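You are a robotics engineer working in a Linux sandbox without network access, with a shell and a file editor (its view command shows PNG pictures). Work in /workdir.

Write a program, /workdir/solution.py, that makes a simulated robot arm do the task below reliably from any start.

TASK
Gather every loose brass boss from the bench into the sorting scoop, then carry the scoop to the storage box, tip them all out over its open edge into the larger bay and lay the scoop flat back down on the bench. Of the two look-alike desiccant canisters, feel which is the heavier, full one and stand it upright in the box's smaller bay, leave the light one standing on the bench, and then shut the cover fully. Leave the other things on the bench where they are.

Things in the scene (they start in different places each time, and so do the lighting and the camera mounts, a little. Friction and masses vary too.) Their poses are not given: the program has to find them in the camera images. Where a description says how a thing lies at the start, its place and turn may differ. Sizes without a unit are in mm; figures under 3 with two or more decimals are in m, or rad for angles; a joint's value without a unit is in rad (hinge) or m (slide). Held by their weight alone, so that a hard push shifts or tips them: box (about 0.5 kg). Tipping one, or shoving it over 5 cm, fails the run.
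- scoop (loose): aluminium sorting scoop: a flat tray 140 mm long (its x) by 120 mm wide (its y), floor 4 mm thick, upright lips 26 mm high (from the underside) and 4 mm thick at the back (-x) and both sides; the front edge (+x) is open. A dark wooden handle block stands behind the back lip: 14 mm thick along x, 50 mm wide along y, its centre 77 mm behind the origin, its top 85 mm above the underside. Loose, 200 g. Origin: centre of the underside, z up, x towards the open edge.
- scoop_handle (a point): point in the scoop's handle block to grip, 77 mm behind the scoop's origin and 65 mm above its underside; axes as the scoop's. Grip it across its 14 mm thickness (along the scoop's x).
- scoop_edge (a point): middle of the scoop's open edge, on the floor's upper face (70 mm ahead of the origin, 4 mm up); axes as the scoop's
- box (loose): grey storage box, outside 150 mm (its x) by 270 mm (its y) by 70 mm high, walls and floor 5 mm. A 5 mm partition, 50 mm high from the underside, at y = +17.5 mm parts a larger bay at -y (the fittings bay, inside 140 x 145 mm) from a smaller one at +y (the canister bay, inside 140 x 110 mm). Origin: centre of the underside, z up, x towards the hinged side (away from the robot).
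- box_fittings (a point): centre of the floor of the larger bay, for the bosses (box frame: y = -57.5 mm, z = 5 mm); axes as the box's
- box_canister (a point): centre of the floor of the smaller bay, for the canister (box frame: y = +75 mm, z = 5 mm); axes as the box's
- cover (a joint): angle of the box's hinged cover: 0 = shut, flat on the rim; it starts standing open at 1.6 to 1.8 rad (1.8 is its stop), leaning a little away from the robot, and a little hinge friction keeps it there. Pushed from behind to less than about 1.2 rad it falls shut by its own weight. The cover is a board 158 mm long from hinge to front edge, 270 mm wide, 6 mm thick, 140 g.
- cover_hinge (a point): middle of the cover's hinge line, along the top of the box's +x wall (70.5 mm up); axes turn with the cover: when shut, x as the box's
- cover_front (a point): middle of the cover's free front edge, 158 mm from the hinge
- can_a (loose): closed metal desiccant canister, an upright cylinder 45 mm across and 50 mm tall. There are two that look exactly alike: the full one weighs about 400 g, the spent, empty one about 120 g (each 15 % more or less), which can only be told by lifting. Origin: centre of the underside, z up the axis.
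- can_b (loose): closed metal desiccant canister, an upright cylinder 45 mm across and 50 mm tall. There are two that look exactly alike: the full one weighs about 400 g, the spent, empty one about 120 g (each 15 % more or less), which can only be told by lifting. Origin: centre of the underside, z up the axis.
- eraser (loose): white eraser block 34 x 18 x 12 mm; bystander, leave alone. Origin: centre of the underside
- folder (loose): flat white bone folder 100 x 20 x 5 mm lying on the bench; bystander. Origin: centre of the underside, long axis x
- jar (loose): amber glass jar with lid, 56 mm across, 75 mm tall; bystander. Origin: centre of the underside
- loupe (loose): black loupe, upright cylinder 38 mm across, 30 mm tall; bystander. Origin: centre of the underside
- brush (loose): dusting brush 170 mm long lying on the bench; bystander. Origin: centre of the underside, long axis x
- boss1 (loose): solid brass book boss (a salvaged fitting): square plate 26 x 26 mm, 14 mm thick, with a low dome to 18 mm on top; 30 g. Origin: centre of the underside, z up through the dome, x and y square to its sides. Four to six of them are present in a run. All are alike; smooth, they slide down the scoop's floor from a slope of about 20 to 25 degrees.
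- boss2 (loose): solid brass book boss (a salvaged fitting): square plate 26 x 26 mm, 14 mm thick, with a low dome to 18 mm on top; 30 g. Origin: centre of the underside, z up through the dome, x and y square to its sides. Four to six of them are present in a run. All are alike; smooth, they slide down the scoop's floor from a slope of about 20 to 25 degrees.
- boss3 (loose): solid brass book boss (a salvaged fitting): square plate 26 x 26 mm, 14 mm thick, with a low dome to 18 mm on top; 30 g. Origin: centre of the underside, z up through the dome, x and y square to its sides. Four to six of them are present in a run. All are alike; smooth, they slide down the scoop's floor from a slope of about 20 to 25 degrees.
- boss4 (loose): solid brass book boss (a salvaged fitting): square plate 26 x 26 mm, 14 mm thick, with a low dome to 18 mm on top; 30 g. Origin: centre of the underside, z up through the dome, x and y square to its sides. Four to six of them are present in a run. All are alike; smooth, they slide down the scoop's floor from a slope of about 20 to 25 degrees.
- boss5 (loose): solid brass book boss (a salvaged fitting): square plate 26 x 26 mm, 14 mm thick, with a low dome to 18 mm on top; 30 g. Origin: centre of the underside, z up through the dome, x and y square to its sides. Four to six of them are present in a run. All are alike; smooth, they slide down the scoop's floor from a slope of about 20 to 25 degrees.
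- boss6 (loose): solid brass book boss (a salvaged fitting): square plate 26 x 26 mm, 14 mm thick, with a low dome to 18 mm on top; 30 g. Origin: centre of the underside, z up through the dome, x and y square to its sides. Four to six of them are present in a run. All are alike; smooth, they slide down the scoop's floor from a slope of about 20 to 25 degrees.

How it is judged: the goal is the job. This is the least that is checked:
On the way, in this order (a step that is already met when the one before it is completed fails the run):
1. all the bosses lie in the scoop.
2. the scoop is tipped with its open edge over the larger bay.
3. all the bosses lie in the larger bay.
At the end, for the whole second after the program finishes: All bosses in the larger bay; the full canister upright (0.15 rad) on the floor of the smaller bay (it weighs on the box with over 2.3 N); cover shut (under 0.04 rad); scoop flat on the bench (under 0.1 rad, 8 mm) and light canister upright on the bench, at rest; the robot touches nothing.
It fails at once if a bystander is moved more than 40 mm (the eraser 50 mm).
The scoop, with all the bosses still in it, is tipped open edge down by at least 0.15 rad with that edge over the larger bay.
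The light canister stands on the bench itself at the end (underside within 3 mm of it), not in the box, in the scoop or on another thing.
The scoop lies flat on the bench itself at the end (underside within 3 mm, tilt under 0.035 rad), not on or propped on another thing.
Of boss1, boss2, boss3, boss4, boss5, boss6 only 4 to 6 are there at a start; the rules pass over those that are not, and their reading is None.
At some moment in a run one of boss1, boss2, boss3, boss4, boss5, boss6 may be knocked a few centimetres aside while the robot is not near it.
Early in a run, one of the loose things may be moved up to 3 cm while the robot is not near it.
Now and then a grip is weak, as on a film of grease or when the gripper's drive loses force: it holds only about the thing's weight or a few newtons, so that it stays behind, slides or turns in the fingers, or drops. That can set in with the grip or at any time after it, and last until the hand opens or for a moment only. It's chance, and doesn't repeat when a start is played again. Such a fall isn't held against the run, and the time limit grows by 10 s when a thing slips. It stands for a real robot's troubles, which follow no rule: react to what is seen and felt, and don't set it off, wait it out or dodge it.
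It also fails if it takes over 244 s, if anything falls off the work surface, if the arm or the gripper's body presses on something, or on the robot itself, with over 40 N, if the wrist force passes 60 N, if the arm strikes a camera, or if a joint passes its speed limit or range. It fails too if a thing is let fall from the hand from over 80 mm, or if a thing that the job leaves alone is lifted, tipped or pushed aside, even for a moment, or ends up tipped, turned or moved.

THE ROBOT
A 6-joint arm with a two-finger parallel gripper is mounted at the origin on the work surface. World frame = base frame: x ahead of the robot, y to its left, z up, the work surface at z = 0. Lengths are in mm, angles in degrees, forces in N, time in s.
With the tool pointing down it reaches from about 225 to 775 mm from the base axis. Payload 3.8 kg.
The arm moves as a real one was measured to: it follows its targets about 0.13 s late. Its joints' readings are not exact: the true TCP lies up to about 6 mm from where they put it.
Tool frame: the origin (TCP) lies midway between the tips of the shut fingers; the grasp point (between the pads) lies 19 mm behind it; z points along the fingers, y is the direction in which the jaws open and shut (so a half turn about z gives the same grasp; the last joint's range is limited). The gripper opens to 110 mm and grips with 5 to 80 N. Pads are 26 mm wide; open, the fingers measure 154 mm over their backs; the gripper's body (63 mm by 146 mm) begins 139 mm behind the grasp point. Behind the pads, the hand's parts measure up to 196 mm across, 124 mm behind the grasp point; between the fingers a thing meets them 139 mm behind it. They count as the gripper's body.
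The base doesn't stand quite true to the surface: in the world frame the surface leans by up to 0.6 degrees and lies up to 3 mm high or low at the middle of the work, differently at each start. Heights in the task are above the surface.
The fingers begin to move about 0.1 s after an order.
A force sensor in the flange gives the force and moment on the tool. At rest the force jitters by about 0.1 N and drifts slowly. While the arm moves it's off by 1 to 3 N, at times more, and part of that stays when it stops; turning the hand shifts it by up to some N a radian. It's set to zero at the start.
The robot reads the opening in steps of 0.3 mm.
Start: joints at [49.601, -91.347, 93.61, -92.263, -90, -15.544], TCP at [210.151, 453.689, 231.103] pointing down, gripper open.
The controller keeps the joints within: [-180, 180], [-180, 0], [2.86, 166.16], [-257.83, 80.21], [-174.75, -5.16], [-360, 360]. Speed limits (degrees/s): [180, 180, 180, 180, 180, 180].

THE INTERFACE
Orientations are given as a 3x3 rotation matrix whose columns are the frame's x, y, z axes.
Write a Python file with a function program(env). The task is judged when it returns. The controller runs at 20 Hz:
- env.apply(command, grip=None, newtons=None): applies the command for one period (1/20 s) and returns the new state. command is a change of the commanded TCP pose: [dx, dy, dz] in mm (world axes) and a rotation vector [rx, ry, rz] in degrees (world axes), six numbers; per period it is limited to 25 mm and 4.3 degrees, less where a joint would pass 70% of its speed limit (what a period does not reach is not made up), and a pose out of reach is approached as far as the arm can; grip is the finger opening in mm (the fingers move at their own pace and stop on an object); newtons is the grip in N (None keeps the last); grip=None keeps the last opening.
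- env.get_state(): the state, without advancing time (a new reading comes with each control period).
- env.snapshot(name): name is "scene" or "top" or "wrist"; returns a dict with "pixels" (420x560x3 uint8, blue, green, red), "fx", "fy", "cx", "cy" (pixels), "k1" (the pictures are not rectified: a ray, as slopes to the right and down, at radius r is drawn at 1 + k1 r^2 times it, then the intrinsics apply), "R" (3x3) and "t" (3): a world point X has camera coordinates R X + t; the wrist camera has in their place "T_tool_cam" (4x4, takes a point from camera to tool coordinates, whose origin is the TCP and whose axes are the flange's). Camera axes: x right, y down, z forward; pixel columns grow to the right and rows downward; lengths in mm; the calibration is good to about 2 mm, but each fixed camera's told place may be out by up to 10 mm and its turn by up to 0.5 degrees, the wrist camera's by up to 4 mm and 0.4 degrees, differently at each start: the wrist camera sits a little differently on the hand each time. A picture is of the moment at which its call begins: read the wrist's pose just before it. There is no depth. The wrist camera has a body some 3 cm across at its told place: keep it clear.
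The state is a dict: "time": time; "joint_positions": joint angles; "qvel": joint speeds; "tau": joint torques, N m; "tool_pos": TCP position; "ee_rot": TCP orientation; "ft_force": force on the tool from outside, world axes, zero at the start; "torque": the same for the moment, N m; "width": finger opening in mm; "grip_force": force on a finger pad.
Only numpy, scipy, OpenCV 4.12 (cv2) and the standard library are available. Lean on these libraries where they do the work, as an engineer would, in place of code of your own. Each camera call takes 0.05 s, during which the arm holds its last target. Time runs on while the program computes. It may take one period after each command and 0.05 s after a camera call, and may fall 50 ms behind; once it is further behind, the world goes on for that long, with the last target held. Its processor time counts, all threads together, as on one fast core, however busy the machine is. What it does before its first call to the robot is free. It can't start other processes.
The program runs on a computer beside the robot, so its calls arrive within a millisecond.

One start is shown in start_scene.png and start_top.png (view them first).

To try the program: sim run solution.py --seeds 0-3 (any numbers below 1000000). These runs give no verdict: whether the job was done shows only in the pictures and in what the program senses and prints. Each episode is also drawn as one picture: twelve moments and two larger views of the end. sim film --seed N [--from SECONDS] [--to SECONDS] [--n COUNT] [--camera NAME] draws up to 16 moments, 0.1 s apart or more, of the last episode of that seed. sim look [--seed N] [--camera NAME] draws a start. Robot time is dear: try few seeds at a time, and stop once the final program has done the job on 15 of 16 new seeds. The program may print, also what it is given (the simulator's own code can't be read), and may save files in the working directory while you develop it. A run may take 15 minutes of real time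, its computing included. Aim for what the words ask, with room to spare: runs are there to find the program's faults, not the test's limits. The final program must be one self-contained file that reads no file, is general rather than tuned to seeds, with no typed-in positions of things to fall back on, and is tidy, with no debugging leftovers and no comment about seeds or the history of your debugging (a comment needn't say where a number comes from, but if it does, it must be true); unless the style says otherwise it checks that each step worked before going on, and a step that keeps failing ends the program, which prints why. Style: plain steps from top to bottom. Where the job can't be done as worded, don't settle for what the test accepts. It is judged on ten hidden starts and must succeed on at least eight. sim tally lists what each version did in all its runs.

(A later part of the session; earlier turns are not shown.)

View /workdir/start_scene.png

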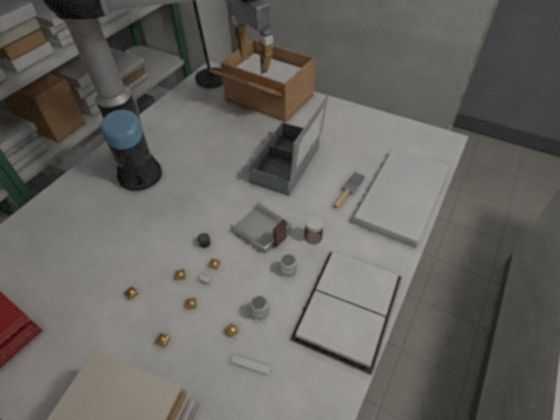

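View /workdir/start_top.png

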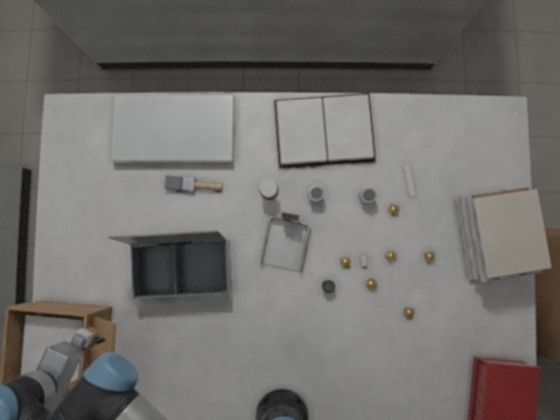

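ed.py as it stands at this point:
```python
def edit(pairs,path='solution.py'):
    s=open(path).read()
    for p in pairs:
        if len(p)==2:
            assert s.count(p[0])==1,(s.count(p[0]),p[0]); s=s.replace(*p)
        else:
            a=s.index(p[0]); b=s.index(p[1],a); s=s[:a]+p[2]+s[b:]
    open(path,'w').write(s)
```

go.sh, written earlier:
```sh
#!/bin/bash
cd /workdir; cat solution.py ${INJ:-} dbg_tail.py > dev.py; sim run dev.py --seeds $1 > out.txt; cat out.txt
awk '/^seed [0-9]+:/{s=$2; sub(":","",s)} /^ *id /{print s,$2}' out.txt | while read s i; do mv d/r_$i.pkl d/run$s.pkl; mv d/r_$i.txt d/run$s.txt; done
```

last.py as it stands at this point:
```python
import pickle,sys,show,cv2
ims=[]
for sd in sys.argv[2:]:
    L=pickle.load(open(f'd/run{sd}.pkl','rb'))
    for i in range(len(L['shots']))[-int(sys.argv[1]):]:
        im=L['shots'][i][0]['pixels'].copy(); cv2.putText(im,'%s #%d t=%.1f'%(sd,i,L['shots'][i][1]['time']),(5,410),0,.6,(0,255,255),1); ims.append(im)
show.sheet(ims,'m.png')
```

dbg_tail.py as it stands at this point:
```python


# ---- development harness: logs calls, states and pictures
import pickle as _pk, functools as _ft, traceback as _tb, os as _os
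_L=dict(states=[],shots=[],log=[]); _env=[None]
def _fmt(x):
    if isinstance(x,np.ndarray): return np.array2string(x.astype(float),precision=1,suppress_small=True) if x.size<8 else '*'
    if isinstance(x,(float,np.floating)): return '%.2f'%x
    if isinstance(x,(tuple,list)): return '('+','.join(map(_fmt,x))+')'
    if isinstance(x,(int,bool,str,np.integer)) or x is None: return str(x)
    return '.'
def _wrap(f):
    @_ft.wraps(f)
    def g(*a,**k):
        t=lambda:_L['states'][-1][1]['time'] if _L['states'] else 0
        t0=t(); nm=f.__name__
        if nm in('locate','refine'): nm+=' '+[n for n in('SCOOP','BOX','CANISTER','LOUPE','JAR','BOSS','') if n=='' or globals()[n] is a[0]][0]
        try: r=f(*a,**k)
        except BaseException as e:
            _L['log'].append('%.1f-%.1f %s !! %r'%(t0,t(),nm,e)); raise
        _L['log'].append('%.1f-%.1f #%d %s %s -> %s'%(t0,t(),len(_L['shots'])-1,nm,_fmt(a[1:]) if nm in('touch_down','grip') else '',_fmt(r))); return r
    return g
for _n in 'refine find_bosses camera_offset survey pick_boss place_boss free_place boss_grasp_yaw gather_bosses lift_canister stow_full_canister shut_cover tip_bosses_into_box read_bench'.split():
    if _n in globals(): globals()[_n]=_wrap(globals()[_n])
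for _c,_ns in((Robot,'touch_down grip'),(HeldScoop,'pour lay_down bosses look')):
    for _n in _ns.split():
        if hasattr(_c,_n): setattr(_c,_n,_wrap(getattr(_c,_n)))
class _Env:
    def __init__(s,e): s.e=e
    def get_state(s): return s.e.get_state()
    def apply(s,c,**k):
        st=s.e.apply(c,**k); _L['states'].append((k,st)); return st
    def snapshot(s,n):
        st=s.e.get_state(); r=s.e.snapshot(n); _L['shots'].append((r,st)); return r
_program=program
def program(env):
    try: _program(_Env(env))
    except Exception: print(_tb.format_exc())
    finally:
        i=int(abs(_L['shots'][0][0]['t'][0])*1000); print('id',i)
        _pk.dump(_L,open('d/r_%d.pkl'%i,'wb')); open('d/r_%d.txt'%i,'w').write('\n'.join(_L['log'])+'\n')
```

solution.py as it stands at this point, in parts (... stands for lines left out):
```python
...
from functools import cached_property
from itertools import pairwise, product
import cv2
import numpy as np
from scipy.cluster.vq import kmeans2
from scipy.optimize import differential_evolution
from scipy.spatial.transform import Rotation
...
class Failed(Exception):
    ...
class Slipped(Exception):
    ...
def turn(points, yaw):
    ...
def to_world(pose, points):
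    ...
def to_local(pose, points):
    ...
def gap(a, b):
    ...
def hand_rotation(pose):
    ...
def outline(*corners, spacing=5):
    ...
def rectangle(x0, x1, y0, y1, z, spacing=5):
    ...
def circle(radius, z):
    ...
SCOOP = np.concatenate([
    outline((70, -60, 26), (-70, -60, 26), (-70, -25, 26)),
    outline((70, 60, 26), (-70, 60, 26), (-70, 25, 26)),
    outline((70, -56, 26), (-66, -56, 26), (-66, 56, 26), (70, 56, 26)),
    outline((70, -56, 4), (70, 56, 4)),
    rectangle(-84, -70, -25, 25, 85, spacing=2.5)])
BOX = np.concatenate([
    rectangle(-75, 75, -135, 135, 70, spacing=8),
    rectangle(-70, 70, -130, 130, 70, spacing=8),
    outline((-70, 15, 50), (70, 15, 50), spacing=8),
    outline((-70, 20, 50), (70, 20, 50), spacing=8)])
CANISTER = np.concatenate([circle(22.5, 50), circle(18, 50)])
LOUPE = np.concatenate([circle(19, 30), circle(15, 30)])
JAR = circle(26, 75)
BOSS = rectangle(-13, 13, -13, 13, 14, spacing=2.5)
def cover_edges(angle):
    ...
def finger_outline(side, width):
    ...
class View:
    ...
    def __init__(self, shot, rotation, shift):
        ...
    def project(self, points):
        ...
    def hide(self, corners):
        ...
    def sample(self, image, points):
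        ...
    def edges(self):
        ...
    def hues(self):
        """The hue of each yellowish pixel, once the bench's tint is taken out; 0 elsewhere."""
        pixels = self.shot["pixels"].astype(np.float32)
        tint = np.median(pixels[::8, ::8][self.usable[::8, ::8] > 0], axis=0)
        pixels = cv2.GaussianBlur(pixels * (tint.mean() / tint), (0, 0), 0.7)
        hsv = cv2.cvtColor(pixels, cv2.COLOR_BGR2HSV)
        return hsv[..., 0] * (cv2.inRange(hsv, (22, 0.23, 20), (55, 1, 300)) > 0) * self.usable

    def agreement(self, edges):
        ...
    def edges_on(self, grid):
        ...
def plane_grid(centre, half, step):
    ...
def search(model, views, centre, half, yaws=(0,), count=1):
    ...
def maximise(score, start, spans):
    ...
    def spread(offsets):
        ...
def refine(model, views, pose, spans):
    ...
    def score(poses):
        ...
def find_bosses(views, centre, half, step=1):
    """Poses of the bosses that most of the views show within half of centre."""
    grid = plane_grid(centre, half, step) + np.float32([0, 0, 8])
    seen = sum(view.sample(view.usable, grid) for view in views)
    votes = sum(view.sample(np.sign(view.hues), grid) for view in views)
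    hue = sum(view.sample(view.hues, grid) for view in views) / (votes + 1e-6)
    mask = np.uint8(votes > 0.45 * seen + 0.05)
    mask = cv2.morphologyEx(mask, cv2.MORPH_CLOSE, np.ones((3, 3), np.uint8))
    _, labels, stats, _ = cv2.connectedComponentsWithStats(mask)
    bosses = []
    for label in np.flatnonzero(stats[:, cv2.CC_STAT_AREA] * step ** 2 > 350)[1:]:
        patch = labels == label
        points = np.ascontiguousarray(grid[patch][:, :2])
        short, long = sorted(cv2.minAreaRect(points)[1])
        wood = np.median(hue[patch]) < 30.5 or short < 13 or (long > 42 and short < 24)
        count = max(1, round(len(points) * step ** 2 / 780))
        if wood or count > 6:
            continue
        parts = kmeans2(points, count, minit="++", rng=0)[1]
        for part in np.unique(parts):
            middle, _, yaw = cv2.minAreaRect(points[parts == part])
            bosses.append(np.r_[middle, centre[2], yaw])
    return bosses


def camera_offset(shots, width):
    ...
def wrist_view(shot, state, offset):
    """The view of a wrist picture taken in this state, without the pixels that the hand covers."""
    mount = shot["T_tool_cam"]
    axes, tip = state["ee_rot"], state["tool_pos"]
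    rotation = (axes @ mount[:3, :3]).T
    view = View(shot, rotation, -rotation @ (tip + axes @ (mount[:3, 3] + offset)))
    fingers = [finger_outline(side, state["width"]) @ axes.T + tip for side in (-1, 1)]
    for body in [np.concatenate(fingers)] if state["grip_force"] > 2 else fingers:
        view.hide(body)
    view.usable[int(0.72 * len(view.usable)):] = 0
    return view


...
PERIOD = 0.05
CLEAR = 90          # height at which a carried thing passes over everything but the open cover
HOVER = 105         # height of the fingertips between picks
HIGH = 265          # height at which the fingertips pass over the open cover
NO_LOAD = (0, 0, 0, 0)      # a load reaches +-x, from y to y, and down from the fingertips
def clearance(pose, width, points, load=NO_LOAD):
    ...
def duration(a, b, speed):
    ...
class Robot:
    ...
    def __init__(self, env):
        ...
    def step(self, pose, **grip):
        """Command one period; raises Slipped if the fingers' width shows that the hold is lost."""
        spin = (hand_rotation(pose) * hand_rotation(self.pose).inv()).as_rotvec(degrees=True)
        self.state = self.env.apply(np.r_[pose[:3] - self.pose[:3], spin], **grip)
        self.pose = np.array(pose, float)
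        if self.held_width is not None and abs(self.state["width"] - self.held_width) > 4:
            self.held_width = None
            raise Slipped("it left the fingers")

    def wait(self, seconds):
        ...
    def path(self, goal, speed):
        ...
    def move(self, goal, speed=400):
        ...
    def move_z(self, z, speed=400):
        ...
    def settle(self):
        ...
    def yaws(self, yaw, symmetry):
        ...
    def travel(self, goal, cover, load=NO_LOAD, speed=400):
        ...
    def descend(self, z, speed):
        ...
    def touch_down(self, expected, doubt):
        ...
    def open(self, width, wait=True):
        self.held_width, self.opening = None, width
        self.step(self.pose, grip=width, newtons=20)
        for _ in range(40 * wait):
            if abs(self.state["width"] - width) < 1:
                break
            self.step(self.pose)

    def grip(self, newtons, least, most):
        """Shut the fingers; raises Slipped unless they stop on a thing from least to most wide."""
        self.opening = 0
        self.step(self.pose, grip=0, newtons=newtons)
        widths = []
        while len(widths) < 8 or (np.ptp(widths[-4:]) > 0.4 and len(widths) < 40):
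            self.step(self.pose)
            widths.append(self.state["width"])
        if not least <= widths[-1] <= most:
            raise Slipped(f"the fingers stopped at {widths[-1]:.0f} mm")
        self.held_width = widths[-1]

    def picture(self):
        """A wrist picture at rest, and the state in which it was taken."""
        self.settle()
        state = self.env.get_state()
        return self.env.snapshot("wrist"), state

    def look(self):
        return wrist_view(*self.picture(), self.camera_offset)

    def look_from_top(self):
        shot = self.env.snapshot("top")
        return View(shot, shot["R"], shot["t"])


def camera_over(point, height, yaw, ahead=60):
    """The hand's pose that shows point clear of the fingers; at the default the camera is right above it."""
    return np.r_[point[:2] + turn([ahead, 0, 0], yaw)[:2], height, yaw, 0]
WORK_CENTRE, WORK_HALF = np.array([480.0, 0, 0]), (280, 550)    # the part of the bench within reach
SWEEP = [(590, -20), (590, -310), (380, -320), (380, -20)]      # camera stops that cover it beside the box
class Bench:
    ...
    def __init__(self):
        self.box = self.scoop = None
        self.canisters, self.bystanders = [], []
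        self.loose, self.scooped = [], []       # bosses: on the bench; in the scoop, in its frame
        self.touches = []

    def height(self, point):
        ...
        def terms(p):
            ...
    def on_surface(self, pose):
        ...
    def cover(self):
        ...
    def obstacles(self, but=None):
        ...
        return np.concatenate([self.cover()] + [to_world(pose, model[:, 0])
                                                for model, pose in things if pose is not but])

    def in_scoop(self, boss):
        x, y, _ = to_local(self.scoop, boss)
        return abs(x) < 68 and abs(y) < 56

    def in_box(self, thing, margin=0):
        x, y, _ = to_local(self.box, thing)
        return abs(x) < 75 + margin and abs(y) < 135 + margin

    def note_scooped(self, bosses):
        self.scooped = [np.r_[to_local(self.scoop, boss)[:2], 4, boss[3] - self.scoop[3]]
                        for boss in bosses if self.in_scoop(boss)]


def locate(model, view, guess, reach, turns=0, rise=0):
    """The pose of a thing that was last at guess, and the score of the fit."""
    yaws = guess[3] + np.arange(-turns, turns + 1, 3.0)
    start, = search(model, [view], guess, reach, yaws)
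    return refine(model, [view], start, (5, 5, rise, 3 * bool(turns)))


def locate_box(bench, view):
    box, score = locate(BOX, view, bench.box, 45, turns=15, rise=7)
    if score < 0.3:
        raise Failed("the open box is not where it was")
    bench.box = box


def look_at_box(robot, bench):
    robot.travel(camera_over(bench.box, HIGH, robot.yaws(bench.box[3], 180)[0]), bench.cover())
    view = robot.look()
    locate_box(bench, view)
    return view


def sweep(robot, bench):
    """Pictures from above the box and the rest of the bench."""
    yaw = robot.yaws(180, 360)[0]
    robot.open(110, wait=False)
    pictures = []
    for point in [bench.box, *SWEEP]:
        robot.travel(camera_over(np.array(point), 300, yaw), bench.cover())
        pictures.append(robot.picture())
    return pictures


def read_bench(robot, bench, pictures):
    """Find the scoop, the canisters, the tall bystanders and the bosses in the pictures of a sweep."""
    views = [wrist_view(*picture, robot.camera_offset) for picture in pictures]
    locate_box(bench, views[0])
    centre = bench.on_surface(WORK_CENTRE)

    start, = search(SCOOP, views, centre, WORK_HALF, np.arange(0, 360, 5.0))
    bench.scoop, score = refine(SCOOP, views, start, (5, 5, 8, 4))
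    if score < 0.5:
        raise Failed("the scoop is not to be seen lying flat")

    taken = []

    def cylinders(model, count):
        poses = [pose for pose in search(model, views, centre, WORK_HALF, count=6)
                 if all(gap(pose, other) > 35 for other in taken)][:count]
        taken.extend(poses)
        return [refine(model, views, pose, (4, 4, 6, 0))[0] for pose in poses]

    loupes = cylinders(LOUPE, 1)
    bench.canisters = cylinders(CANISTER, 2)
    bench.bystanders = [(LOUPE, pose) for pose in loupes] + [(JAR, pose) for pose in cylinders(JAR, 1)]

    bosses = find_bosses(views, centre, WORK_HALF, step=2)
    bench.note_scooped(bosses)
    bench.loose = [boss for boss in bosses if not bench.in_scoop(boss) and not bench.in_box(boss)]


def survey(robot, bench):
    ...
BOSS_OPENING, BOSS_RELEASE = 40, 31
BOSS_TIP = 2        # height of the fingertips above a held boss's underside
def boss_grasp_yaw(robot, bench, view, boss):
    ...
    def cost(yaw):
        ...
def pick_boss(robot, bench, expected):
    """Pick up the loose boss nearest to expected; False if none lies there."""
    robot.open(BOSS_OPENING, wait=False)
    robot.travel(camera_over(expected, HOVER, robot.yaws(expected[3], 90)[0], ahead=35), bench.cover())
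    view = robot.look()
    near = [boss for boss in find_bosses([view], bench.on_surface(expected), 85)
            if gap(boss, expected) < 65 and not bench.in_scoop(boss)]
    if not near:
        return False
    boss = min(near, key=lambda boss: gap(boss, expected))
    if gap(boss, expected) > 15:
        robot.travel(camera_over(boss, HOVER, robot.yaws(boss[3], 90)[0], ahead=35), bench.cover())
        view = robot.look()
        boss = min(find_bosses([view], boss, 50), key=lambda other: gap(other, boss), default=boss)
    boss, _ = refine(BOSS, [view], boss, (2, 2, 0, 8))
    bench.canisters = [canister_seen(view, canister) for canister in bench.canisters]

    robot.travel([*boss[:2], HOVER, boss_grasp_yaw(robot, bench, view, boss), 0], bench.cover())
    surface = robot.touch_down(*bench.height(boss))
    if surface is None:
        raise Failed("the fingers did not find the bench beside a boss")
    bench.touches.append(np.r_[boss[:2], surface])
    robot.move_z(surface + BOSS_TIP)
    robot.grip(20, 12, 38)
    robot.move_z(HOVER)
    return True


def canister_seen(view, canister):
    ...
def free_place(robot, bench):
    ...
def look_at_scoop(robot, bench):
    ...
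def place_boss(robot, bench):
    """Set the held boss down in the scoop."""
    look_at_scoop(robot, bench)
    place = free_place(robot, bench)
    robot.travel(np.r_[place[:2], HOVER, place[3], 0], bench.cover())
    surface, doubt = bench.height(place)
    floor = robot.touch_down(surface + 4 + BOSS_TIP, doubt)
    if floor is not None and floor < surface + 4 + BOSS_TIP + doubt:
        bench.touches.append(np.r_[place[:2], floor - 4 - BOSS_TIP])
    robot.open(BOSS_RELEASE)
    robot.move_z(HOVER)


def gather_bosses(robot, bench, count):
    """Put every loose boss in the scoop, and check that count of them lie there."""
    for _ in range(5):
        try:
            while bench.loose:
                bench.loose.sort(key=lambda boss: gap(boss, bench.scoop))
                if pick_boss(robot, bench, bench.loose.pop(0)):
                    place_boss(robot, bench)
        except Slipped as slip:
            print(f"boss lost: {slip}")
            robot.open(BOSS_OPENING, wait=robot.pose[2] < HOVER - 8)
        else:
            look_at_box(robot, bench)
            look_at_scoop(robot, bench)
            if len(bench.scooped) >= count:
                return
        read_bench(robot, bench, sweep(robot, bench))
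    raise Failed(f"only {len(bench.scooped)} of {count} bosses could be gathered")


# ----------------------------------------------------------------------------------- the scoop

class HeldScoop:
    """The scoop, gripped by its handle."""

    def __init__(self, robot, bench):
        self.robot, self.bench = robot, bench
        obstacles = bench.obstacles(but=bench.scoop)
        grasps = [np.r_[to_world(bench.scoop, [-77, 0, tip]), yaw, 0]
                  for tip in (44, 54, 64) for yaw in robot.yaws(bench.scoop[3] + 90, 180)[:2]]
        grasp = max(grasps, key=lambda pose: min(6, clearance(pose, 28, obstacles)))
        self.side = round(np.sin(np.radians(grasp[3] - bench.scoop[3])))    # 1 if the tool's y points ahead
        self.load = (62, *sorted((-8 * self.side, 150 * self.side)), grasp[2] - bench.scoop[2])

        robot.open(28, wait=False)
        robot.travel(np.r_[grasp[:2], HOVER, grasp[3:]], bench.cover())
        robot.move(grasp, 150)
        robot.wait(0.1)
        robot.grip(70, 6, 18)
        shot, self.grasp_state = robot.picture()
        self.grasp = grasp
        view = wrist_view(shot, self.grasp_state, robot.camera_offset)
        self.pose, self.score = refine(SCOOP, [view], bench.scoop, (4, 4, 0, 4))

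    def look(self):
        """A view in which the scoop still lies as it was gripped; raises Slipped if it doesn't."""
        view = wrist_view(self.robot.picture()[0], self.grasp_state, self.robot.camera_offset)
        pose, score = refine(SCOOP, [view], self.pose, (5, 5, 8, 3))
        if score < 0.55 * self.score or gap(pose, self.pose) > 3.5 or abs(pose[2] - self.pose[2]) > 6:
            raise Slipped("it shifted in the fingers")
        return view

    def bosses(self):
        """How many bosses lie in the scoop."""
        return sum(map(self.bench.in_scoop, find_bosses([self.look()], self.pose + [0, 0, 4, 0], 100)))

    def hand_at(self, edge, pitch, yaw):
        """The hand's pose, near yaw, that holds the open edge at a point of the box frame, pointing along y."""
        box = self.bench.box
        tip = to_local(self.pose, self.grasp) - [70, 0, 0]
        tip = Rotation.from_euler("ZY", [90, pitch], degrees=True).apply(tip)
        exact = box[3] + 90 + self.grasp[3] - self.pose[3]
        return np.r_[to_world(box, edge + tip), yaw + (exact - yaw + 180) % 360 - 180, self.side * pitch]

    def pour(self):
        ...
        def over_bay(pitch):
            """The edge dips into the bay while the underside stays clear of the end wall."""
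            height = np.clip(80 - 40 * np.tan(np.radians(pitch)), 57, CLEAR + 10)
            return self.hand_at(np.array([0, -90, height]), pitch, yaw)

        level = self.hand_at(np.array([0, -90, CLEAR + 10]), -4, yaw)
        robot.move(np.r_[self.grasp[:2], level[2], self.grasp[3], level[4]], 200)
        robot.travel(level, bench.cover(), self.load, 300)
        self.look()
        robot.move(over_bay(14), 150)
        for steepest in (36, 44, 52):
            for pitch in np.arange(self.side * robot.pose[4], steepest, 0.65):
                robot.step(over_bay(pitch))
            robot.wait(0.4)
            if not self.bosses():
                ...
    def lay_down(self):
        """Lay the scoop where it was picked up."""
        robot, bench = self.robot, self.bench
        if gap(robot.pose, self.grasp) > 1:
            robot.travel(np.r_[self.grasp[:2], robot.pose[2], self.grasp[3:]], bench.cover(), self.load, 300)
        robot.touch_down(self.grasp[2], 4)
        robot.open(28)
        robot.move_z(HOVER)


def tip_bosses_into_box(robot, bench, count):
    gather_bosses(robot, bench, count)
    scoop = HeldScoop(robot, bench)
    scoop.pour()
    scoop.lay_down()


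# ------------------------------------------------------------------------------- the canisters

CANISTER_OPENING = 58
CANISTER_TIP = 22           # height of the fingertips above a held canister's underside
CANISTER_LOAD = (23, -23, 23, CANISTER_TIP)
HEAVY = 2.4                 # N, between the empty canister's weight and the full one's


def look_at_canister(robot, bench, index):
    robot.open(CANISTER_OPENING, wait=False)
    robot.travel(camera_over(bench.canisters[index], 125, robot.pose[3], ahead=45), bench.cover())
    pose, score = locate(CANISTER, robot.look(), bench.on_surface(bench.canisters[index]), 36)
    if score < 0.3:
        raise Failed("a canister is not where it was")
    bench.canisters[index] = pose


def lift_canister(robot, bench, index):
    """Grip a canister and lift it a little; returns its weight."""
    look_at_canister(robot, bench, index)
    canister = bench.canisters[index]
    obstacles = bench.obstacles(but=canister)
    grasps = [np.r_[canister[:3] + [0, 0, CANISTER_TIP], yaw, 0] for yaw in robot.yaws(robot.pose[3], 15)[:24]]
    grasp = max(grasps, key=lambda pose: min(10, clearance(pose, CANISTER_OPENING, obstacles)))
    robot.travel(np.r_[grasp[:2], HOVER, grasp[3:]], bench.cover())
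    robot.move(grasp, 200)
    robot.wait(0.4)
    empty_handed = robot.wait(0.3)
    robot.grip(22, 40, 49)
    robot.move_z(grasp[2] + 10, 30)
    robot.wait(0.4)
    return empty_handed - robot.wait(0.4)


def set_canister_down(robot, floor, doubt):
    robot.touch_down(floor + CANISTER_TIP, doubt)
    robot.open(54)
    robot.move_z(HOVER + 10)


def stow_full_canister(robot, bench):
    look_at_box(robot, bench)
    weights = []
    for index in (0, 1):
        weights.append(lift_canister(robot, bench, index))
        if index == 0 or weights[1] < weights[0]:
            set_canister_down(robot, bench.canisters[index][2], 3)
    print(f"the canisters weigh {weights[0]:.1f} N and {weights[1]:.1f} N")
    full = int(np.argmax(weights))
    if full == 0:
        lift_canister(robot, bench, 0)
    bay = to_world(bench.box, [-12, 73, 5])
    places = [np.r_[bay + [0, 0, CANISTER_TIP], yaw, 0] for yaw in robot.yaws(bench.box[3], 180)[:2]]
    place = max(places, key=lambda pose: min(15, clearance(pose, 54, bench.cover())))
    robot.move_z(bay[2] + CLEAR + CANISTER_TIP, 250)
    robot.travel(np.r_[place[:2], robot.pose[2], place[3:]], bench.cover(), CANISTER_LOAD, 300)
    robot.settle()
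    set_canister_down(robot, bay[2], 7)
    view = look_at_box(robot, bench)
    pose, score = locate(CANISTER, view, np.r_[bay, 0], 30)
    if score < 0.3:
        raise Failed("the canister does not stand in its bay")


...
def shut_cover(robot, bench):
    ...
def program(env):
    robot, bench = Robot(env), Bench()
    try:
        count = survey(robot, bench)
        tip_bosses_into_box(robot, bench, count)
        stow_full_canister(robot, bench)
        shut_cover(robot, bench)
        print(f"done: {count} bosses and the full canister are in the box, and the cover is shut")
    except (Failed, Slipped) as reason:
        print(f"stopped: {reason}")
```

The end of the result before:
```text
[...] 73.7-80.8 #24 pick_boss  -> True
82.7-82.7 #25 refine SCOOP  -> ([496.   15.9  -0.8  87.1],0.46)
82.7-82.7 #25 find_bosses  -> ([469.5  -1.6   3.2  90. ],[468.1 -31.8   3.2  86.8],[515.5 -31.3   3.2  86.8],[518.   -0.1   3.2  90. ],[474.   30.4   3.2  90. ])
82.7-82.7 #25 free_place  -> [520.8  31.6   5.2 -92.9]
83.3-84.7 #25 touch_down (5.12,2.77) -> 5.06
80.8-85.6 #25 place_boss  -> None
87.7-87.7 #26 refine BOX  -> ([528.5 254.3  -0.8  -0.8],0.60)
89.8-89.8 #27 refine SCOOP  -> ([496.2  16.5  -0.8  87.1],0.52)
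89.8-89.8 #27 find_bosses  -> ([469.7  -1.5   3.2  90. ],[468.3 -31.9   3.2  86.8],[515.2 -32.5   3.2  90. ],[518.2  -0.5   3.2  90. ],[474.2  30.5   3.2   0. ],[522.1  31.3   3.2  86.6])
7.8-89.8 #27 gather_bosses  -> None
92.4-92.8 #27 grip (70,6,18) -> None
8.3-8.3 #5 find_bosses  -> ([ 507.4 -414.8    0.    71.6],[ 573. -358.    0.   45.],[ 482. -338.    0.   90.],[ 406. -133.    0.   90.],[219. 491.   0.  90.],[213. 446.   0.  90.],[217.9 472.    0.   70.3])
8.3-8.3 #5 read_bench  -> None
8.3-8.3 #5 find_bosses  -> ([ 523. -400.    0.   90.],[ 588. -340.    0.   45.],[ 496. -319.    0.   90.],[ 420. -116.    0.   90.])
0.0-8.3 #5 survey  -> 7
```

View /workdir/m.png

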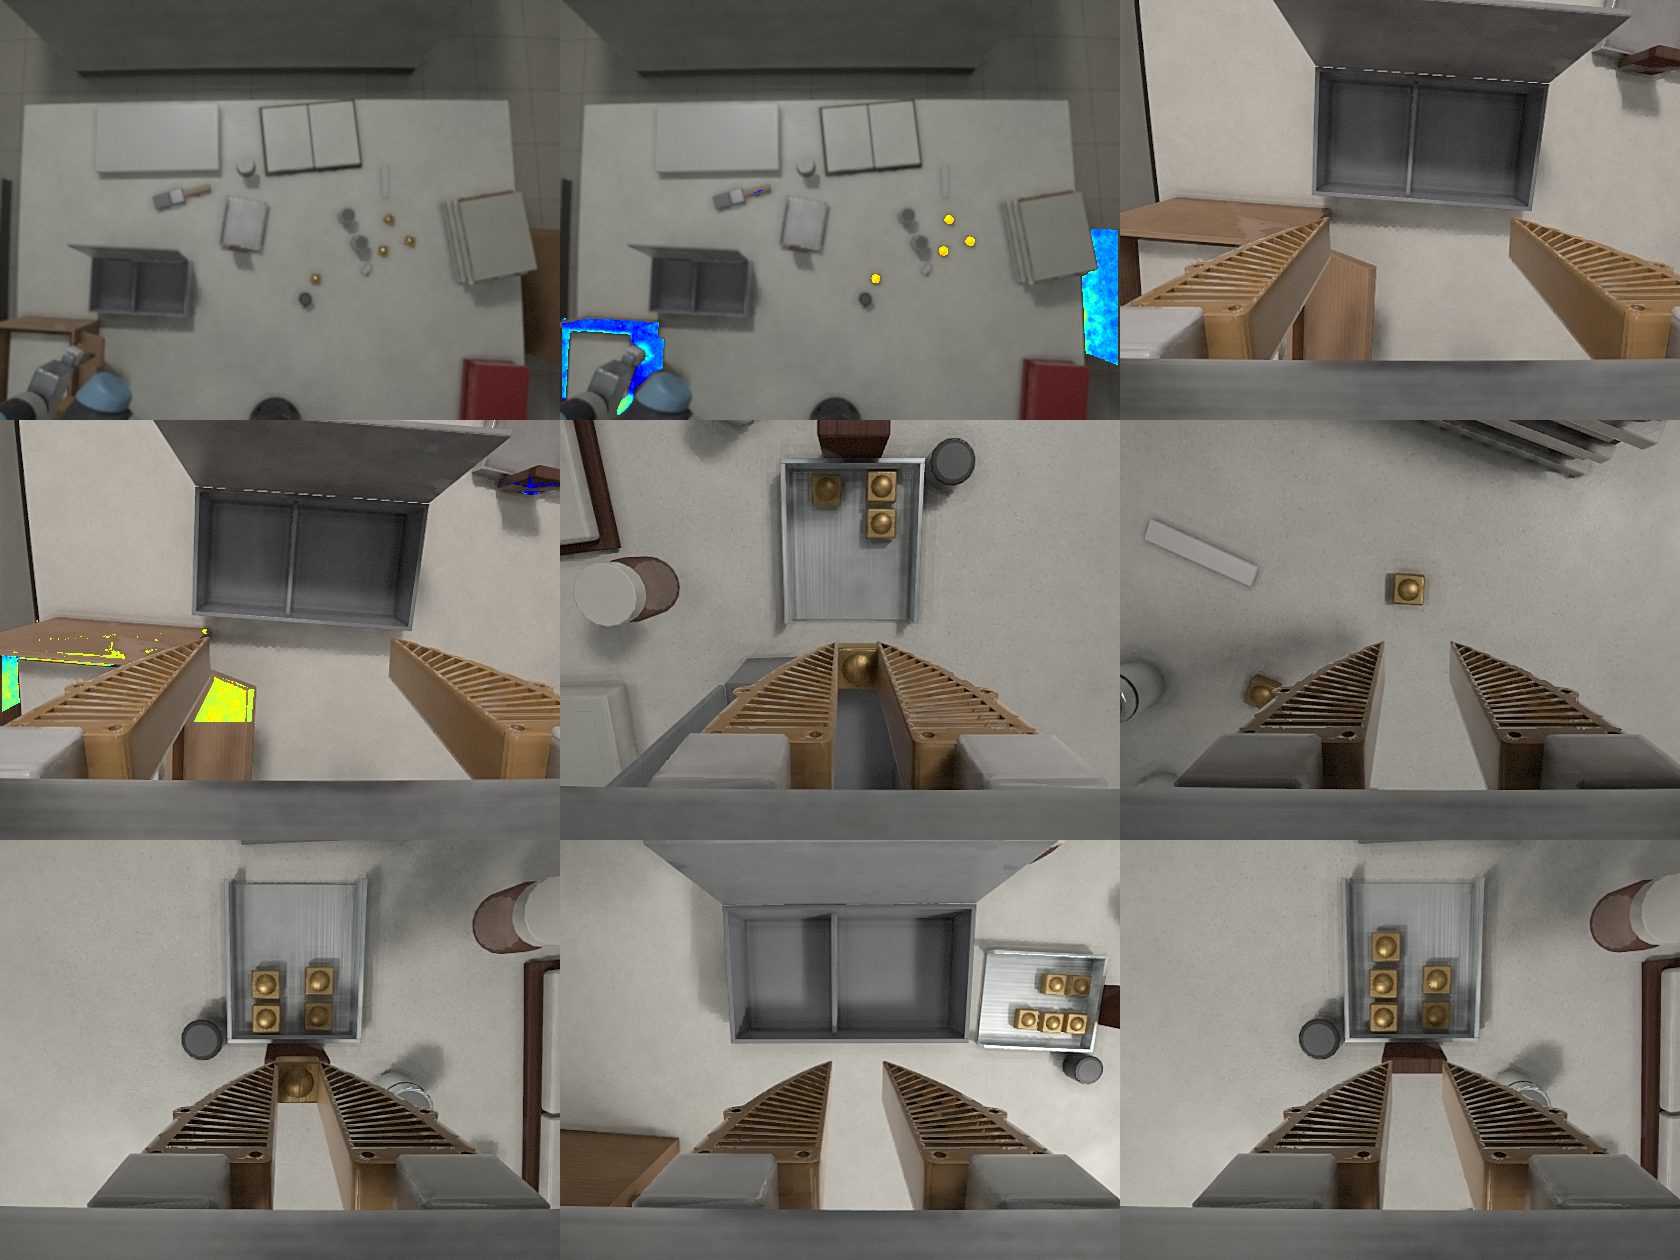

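```bash
cd /workdir; python3 - <<'E'
from ed import edit
edit([
('''        tint = np.median(pixels[::8, ::8][self.usable[::8, ::8] > 0], axis=0)
''','''        some = pixels[::8, ::8][self.usable[::8, ::8] > 0]
        tint = np.median(some[some[:, 0] >= np.median(some[:, 0])], axis=0)
'''),
('''        if wood or count > 6:
''','''        border = cv2.dilate(np.uint8(patch), np.ones((6 // step + 1,) * 2, np.uint8)) > patch
        if wood or count > 6 or np.mean(seen[border] > 0.5) < 0.9:
'''),
("0.72 * len(view.usable)","0.73 * len(view.usable)"),
# robot
('''        if self.held_width is not None and abs''','''    def wait(''','''        if np.hypot(*self.state["ft_force"][:2]) > 35:
            raise Failed("the hand ran into something")
        if self.held_width is not None and abs(self.state["width"] - self.held_width) > 7:
            self.held_width = None
            raise Slipped("the fingers lost their hold")

'''),
('''    def grip(self''','''    def picture(''','''    def grip(self, newtons, least, most):
        """Shut the fingers; raises Slipped unless they hold firmly a thing from least to most wide."""
        opening = self.opening
        for _ in range(3):
            self.opening = 0
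            self.step(self.pose, grip=0, newtons=newtons)
            widths = []
            while len(widths) < 8 or (np.ptp(widths[-4:]) > 0.4 and len(widths) < 40):
                self.step(self.pose)
                widths.append(self.state["width"])
            if not least <= widths[-1] <= most:
                raise Slipped(f"the fingers stopped at {widths[-1]:.0f} mm")
            if self.state["grip_force"] > 0.7 * newtons:
                self.held_width = widths[-1]
                return
            self.open(opening)
        raise Slipped("the grip stays weak")

    def let_go(self, width):
        """Open the fingers and lift them clear."""
        self.open(width)
        self.move(np.r_[self.pose[:2], max(self.pose[2], HOVER), self.pose[3:]])

'''),
("self.touches = []","self.boxed = 0                          # bosses in the larger bay\n        self.touches = []"),
("return abs(x) < 68 and abs(y) < 56","return -68 < x < 60 and abs(y) < 56"),
('''    def in_box(''','''    def note_scooped''','''    def in_large_bay(self, boss):
        x, y, _ = to_local(self.box, boss)
        return abs(x) < 72 and -132 < y < 17

'''),
('''    locate_box(bench, view)
    return view
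''','''    locate_box(bench, view)
    bench.boxed = sum(map(bench.in_large_bay, find_bosses([view], bench.box + [0, 0, 5, 0], 150)))
    return view
'''),
('''    bench.loose = [boss for boss in bosses if not bench.in_scoop(boss) and not bench.in_box(boss)]
''','''    bench.boxed = sum(map(bench.in_large_bay, find_bosses(views[:1], bench.box + [0, 0, 5, 0], 150)))
    bench.loose = [boss for boss in bosses if not bench.in_scoop(boss) and not bench.in_large_bay(boss)]
'''),
('''bench.on_surface(expected), 85)
            if gap(boss, expected) < 65 and''','''bench.on_surface(expected), 120)
            if gap(boss, expected) < 95 and not bench.in_large_bay(boss) and'''),
('''    robot.open(BOSS_RELEASE)
    robot.move_z(HOVER)
''','''    robot.let_go(BOSS_RELEASE)
'''),
('def gather_bosses','# ------','''def gather_bosses(robot, bench, count):
    """Put every loose boss in the scoop, and check that all count of them are accounted for."""
    for _ in range(6):
        try:
            while bench.loose:
                bench.loose.sort(key=lambda boss: gap(boss, bench.scoop))
                if pick_boss(robot, bench, bench.loose.pop(0)):
                    place_boss(robot, bench)
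        except Slipped as slip:
            print(f"a boss slipped: {slip}")
            robot.let_go(BOSS_OPENING)
        else:
            look_at_box(robot, bench)
            look_at_scoop(robot, bench)
            if len(bench.scooped) + bench.boxed >= count:
                return
        read_bench(robot, bench, sweep(robot, bench))
        if not bench.loose:
            look_at_scoop(robot, bench)
            return
    raise Failed("the bosses could not all be gathered")


'''),
('''        self.pose, self.score = refine(SCOOP, [view], bench.scoop, (4, 4, 0, 4))''','''        self.pose, self.score = refine(SCOOP, [view], bench.scoop, (1.5, 1.5, 0, 1.5))'''),
('''        pose, score = refine(SCOOP, [view], self.pose, (5, 5''','''    def hand_at''','''        pose, score = refine(SCOOP, [view], self.pose, (1.5, 1.5, 14, 1))
        if score < 0.55 * self.score or abs(pose[2] - self.pose[2]) > 7:
            raise Slipped("it shifted in the fingers")
        return view

    def is_empty(self):
        view = self.look()
        floor = to_world(self.pose, plane_grid(np.array([0, 0, 12]), (60, 50), 2))
        return np.mean(view.sample(view.hues, floor) > 0) < 0.015

'''),
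("if not self.bosses():","if self.is_empty():"),
('''        robot.open(28)
        robot.move_z(HOVER)
''','''

def tip_bosses''','''        robot.let_go(28)

    def rescue(self):
        """After a slip: take the scoop back if it is still held square, else ease it down where it is."""
        robot = self.robot
        robot.held_width = None
        robot.wait(0.5)
        if 3 < robot.state["width"] < 14 and robot.state["grip_force"] > 35:
            robot.move(np.r_[robot.pose[:2], max(robot.pose[2], self.grasp[2] + CLEAR + 45), robot.pose[3], 0], 150)
            robot.travel(np.r_[self.grasp[:2], robot.pose[2], self.grasp[3:]], self.bench.cover(), self.load, 200)
            robot.touch_down(self.grasp[2] + 20, 25)
        elif robot.state["width"] > 3:
            robot.descend(self.grasp[2], 50)
        robot.let_go(40)
'''),
('def tip_bosses','# ------','''def tip_bosses_into_box(robot, bench, count):
    """Gather and pour until no boss lies outside the larger bay and the scoop is back on the bench."""
    for _ in range(4):
        gather_bosses(robot, bench, count)
        scoop = HeldScoop(robot, bench)
        try:
            scoop.take()
            scoop.pour()
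            scoop.lay_down()
        except Slipped as slip:
            print(f"the scoop slipped: {slip}")
            scoop.rescue()
        else:
            look_at_scoop(robot, bench)
            look_at_box(robot, bench)
            if bench.boxed >= count and not bench.scooped:
                return
        read_bench(robot, bench, sweep(robot, bench))
        if not bench.loose and not bench.scooped:
            return
    raise Failed("the bosses could not all be tipped into the larger bay")


'''),
('''
        robot.open(28, wait=False)
        robot.travel(np.r_[grasp[:2], HOVER, grasp[3:]], bench.cover())
        robot.move(grasp, 150)
        robot.wait(0.1)
''','''        self.grasp = grasp
        self.grasp_state = self.pose = self.score = None

    def take(self):
        """Grip the handle and note how the scoop sits in the hand."""
        robot, bench = self.robot, self.bench
        robot.open(28, wait=False)
        robot.travel(np.r_[self.grasp[:2], HOVER, self.grasp[3:]], bench.cover())
        if not robot.descend(self.grasp[2], 120):
            raise Slipped("the fingers landed on the handle")
'''),
('''robot.picture()
        self.grasp = grasp
''','''robot.picture()
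'''),
('def lift_canister','# ------','''def grip_canister(robot, bench, index):
    """Grip a canister; returns the upward force on the tool just before."""
    look_at_canister(robot, bench, index)
    canister = bench.canisters[index]
    obstacles = bench.obstacles(but=canister)
    grasps = [np.r_[canister[:3] + [0, 0, CANISTER_TIP], yaw, 0] for yaw in robot.yaws(robot.pose[3], 15)[:24]]
    grasp = max(grasps, key=lambda pose: min(10, clearance(pose, CANISTER_OPENING, obstacles)))
    robot.travel(np.r_[grasp[:2], HOVER, grasp[3:]], bench.cover())
    if not robot.descend(grasp[2], 150):
        raise Slipped("the fingers landed on something")
    robot.wait(0.2)
    empty_handed = robot.wait(0.4)
    robot.grip(22, 40, 49)
    return empty_handed


def weigh_canister(robot, bench, index):
    """Lift a canister a little and put it back; the weight counts if it kept its place in the fingers."""
    for _ in range(4):
        try:
            empty_handed = grip_canister(robot, bench, index)
            rest = robot.pose[2]
            robot.move_z(rest + 10, 25)
            robot.wait(0.4)
            weight = empty_handed - robot.wait(0.4)
            landed = robot.touch_down(rest, 2)
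            if landed is None or abs(landed - rest) > 3:
                raise Slipped("it slid in the fingers")
            return weight
        except Slipped as slip:
            print(f"a canister slipped while being weighed: {slip}")
        finally:
            robot.let_go(CANISTER_OPENING)
    raise Failed("a canister could not be weighed")


def find_full_canister(robot, bench):
    """The index of the heavier canister."""
    rounds = []
    for _ in range(3):
        rounds.append([weigh_canister(robot, bench, index) for index in (0, 1)])
        weights = np.mean(rounds, axis=0)
        print(f"the canisters weigh {weights[0]:.1f} N and {weights[1]:.1f} N")
        if weights.max() > 2.6 and np.ptp(weights) > 1.2:
            return int(weights.argmax())
    raise Failed("the canisters' weights cannot be told apart")


def stow_canister(robot, bench, full):
    """Stand the full canister in the smaller bay."""
    light = bench.canisters[1 - full]
    for _ in range(4):
        bay = to_world(bench.box, [-12, 73, 5])
        try:
            grip_canister(robot, bench, full)
            places = [np.r_[bay[:2], CLEAR + 10 + CANISTER_TIP, yaw, 0] for yaw in robot.yaws(bench.box[3], 180)[:2]]
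            place = max(places, key=lambda pose: min(15, clearance(pose - [0, 0, CLEAR, 0, 0], 54, bench.cover())))
            robot.move_z(place[2], 200)
            robot.travel(place, bench.cover(), CANISTER_LOAD, 300)
            robot.touch_down(bay[2] + CANISTER_TIP, 7)
        except Slipped as slip:
            print(f"the full canister slipped: {slip}")
        robot.let_go(54)
        view = look_at_box(robot, bench)
        _, score = locate(CANISTER, view, np.r_[to_world(bench.box, [0, 75, 5]), 0], (51, 36), rise=4)
        if score > 0.35:
            return
        read_bench(robot, bench, sweep(robot, bench))
        full = int(np.argmax([gap(canister, light) for canister in bench.canisters]))
    raise Failed("the full canister could not be stood in its bay")


'''),
("HEAVY = 2.4                 # N, between the empty canister's weight and the full one's\n",""),
("        stow_full_canister(robot, bench)\n","        stow_canister(robot, bench, find_full_canister(robot, bench))\n"),
])
E
sed -i 's/lift_canister stow_full_canister/weigh_canister stow_canister/; s/pour lay_down bosses look/take pour lay_down is_empty look rescue/' dbg_tail.py
cat > t3.py <<'E'
import pickle,glob
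from solution import *
np.set_printoptions(precision=1,suppress=True)
for f in sorted(glob.glob('d/w_*.pkl')+glob.glob('d/run*.pkl')):
    D=pickle.load(open(f,'rb'))
    P=[(s,s['st']) for s in D[0] if s['name']!='scene'] if 'w_' in f else D['shots'][:6]
    off,_=camera_offset([s for s,_ in P[1:]],P[1][1]['width'])
    V=[wrist_view(*p,off) for p in P[1:]]; top=View(P[0][0],P[0][0]['R'],P[0][0]['t'])
    print(f,len(find_bosses(V,WORK_CENTRE,WORK_HALF,2)),len(find_bosses([top],WORK_CENTRE,WORK_HALF,2)))
for sd,look,ids in ((7,20,(21,22)),(24,16,(17,18,19)),(31,15,(16,17,18,19)),(0,17,(18,19,20,21)),(8,27,(28,29,30,31))):
    L=pickle.load(open(f'd/run{sd}.pkl','rb')); P=L['shots']; off,_=camera_offset([s for s,_ in P[1:6]],P[1][1]['width'])
    ln=[l for l in L['log'] if '#%d refine SCOOP'%look in l][0]; p=np.array(ln.split('[')[1].split(']')[0].split(),float)
    g=P[ids[0]][1]; p0,s0=refine(SCOOP,[wrist_view(P[ids[0]][0],g,off)],p,(1.5,1.5,0,1.5)); print(sd,p0-p,round(s0,2),g['width'],[( (q-p0),round(float(s),2)) for q,s in (refine(SCOOP,[wrist_view(P[i][0],g,off)],p0,(1.5,1.5,14,1)) for i in ids[1:])])
E
python3 t3.py
```

```text
d/run0.pkl 5 5
d/run11.pkl 5 5
d/run21.pkl 4 4
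d/run24.pkl 4 4
d/run31.pkl 4 4
d/run7.pkl 6 6
d/run8.pkl 6 6
d/w_0.pkl 5 5
d/w_10.pkl 5 5
d/w_12.pkl 5 5
d/w_13.pkl 4 4
d/w_15.pkl 4 4
d/w_18.pkl 5 5
d/w_21.pkl 4 4
d/w_24.pkl 4 4
d/w_26.pkl 5 5
d/w_28.pkl 5 5
7 [ 0.6 -0.9  0.   0.1] 0.26 11.856 [(array([ 0.2,  0.2,  0.8, -0. ]), 0.26)]
24 [ 0.1  0.3  0.  -0.2] 0.25 11.232 [(array([ 0.1, -0.5, -0.3,  0.2]), 0.29), (array([-0.2, -0.4,  0. , -0. ]), 0.31)]
31 [ 0.5 -0.7  0.  -0.3] 0.26 11.232 [(array([-0.3, -0.1, -1.7, -0.1]), 0.28), (array([ 0.1,  0.2, -0.3,  0.2]), 0.27), (array([-0.3,  0.4, -0.9,  0. ]), 0.28)]
0 [0.9 1.  0.  0. ] 0.3 11.856 [(array([ 0.1, -0.3,  0.1,  0.1]), 0.3), (array([-0.3,  0.1, -0.8, -0. ]), 0.31), (array([-0.6,  0.1, -0.9, -0.2]), 0.28)]
8 [0.1 0.6 0.  0.2] 0.25 11.856 [(array([ 0.3, -0. , -0.9, -0. ]), 0.24), (array([ 0.5, -0.6,  0.8, -0.4]), 0.31), (array([ 0.4, -0.6,  1.6, -0.6]), 0.31)]
```

```bash
cd /workdir; cat > inj.py <<'E'


# ---- test-only fault injection
_SPEC=eval(open('spec.txt').read())
_prog0=program
class _Inj:
    def __init__(s,e): s.e=e; s.id=None; s.N=None; s.on=False; s.done=False; s.t0=None; s.n={}; s.w=0
    def get_state(s): return s.e.get_state()
    def snapshot(s,n):
        r=s.e.snapshot(n)
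        if s.id is None: s.id=int(abs(r['t'][0])*1000)
        return r
    def apply(s,c,**k):
        if 'grip' in k:
            s.N=k['newtons'] if k['grip']==0 else None; s.on=False
            if s.N: s.n[s.N]=s.n.get(s.N,0)+1
        st=s.e.get_state(); sp=_SPEC.get(s.id)
        if sp and not s.done and s.N==sp[0] and s.n[s.N]>=sp[1]:
            z=st['tool_pos'][2]; tilt=np.degrees(np.arccos(min(1,-st['ee_rot'][2,2])))
            if s.t0 is None and eval(sp[2]): s.t0=st['time']
            if s.t0 is not None and st['time']>=s.t0+sp[3]:
                s.done=s.on=True; print('INJECT',sp,round(st['time'],1)); s.t1=st['time']
                k=dict(grip=0,newtons=5) if sp[4]=='weak' else dict(grip=st['width']+5,newtons=20)
        elif s.on and sp[4]=='open' and st['time']>s.t1+sp[5]:
            s.on=False; k=dict(grip=0,newtons=s.N)
        return s.e.apply(c,**k)
def program(env): _prog0(_Inj(env))
E
cat > spec.txt <<'E'
{503:(70,1,'z>130',.8,'weak'),6820:(70,1,'tilt>8',0,'weak'),16578:(70,1,'tilt>6',0,'open',.5),43269:(70,1,'tilt>34',.1,'open',.5)}
E
INJ=inj.py ./go.sh 13,15,21,31 | grep -v printed
```

```text
seed 13: ran (81.54 s, 4.49 s of it while the program computed)
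  peaks (forces smoothed over 0.04 s; joint_speed as a share of its limit): {'wrist_N': 13.79, 'joint_speed': 0.6}
    INJECT (70, 1, 'z>130', 0.8, 'weak') 61.4
    the scoop slipped: it shifted in the fingers
    stopped: the scoop is not to be seen lying flat
    id 503
seed 15: ran (107.98 s, 2.83 s of it while the program computed)
  peaks (forces smoothed over 0.04 s; joint_speed as a share of its limit): {'wrist_N': 13.99, 'joint_speed': 0.59}
    INJECT (70, 1, 'tilt>8', 0, 'weak') 61.4
    the canisters weigh 5.3 N and 1.5 N
    done: 4 bosses and the full canister are in the box, and the cover is shut
    id 6820
seed 21: ran (143.72 s, 11.12 s of it while the program computed)
  peaks (forces smoothed over 0.04 s; joint_speed as a share of its limit): {'wrist_N': 14.09, 'joint_speed': 0.61}
    INJECT (70, 1, 'tilt>6', 0, 'open', 0.5) 66.4
    the scoop slipped: the fingers lost their hold
    the scoop slipped: the fingers stopped at 0 mm
    the scoop slipped: the fingers stopped at 0 mm
    the scoop slipped: the fingers stopped at 0 mm
    stopped: the bosses could not all be tipped into the larger bay
    id 16578
seed 31: ran (130.32 s, 11.03 s of it while the program computed)
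  peaks (forces smoothed over 0.04 s; joint_speed as a share of its limit): {'wrist_N': 11.62, 'joint_speed': 0.52}
    INJECT (70, 1, 'tilt>34', 0.1, 'open', 0.5) 68.4
    the scoop slipped: it shifted in the fingers
    the scoop slipped: the fingers stopped at 1 mm
    the scoop slipped: the fingers stopped at 1 mm
    the scoop slipped: the fingers stopped at 1 mm
    stopped: the bosses could not all be tipped into the larger bay
    id 43269
seed 13 drawn, picture: /workdir/pics/film_31_13.png
seed 15 drawn, picture: /workdir/pics/film_31_15.png
seed 21 drawn, picture: /workdir/pics/film_31_21.png
seed 31 drawn, picture: /workdir/pics/film_31_31.png
4 run
```

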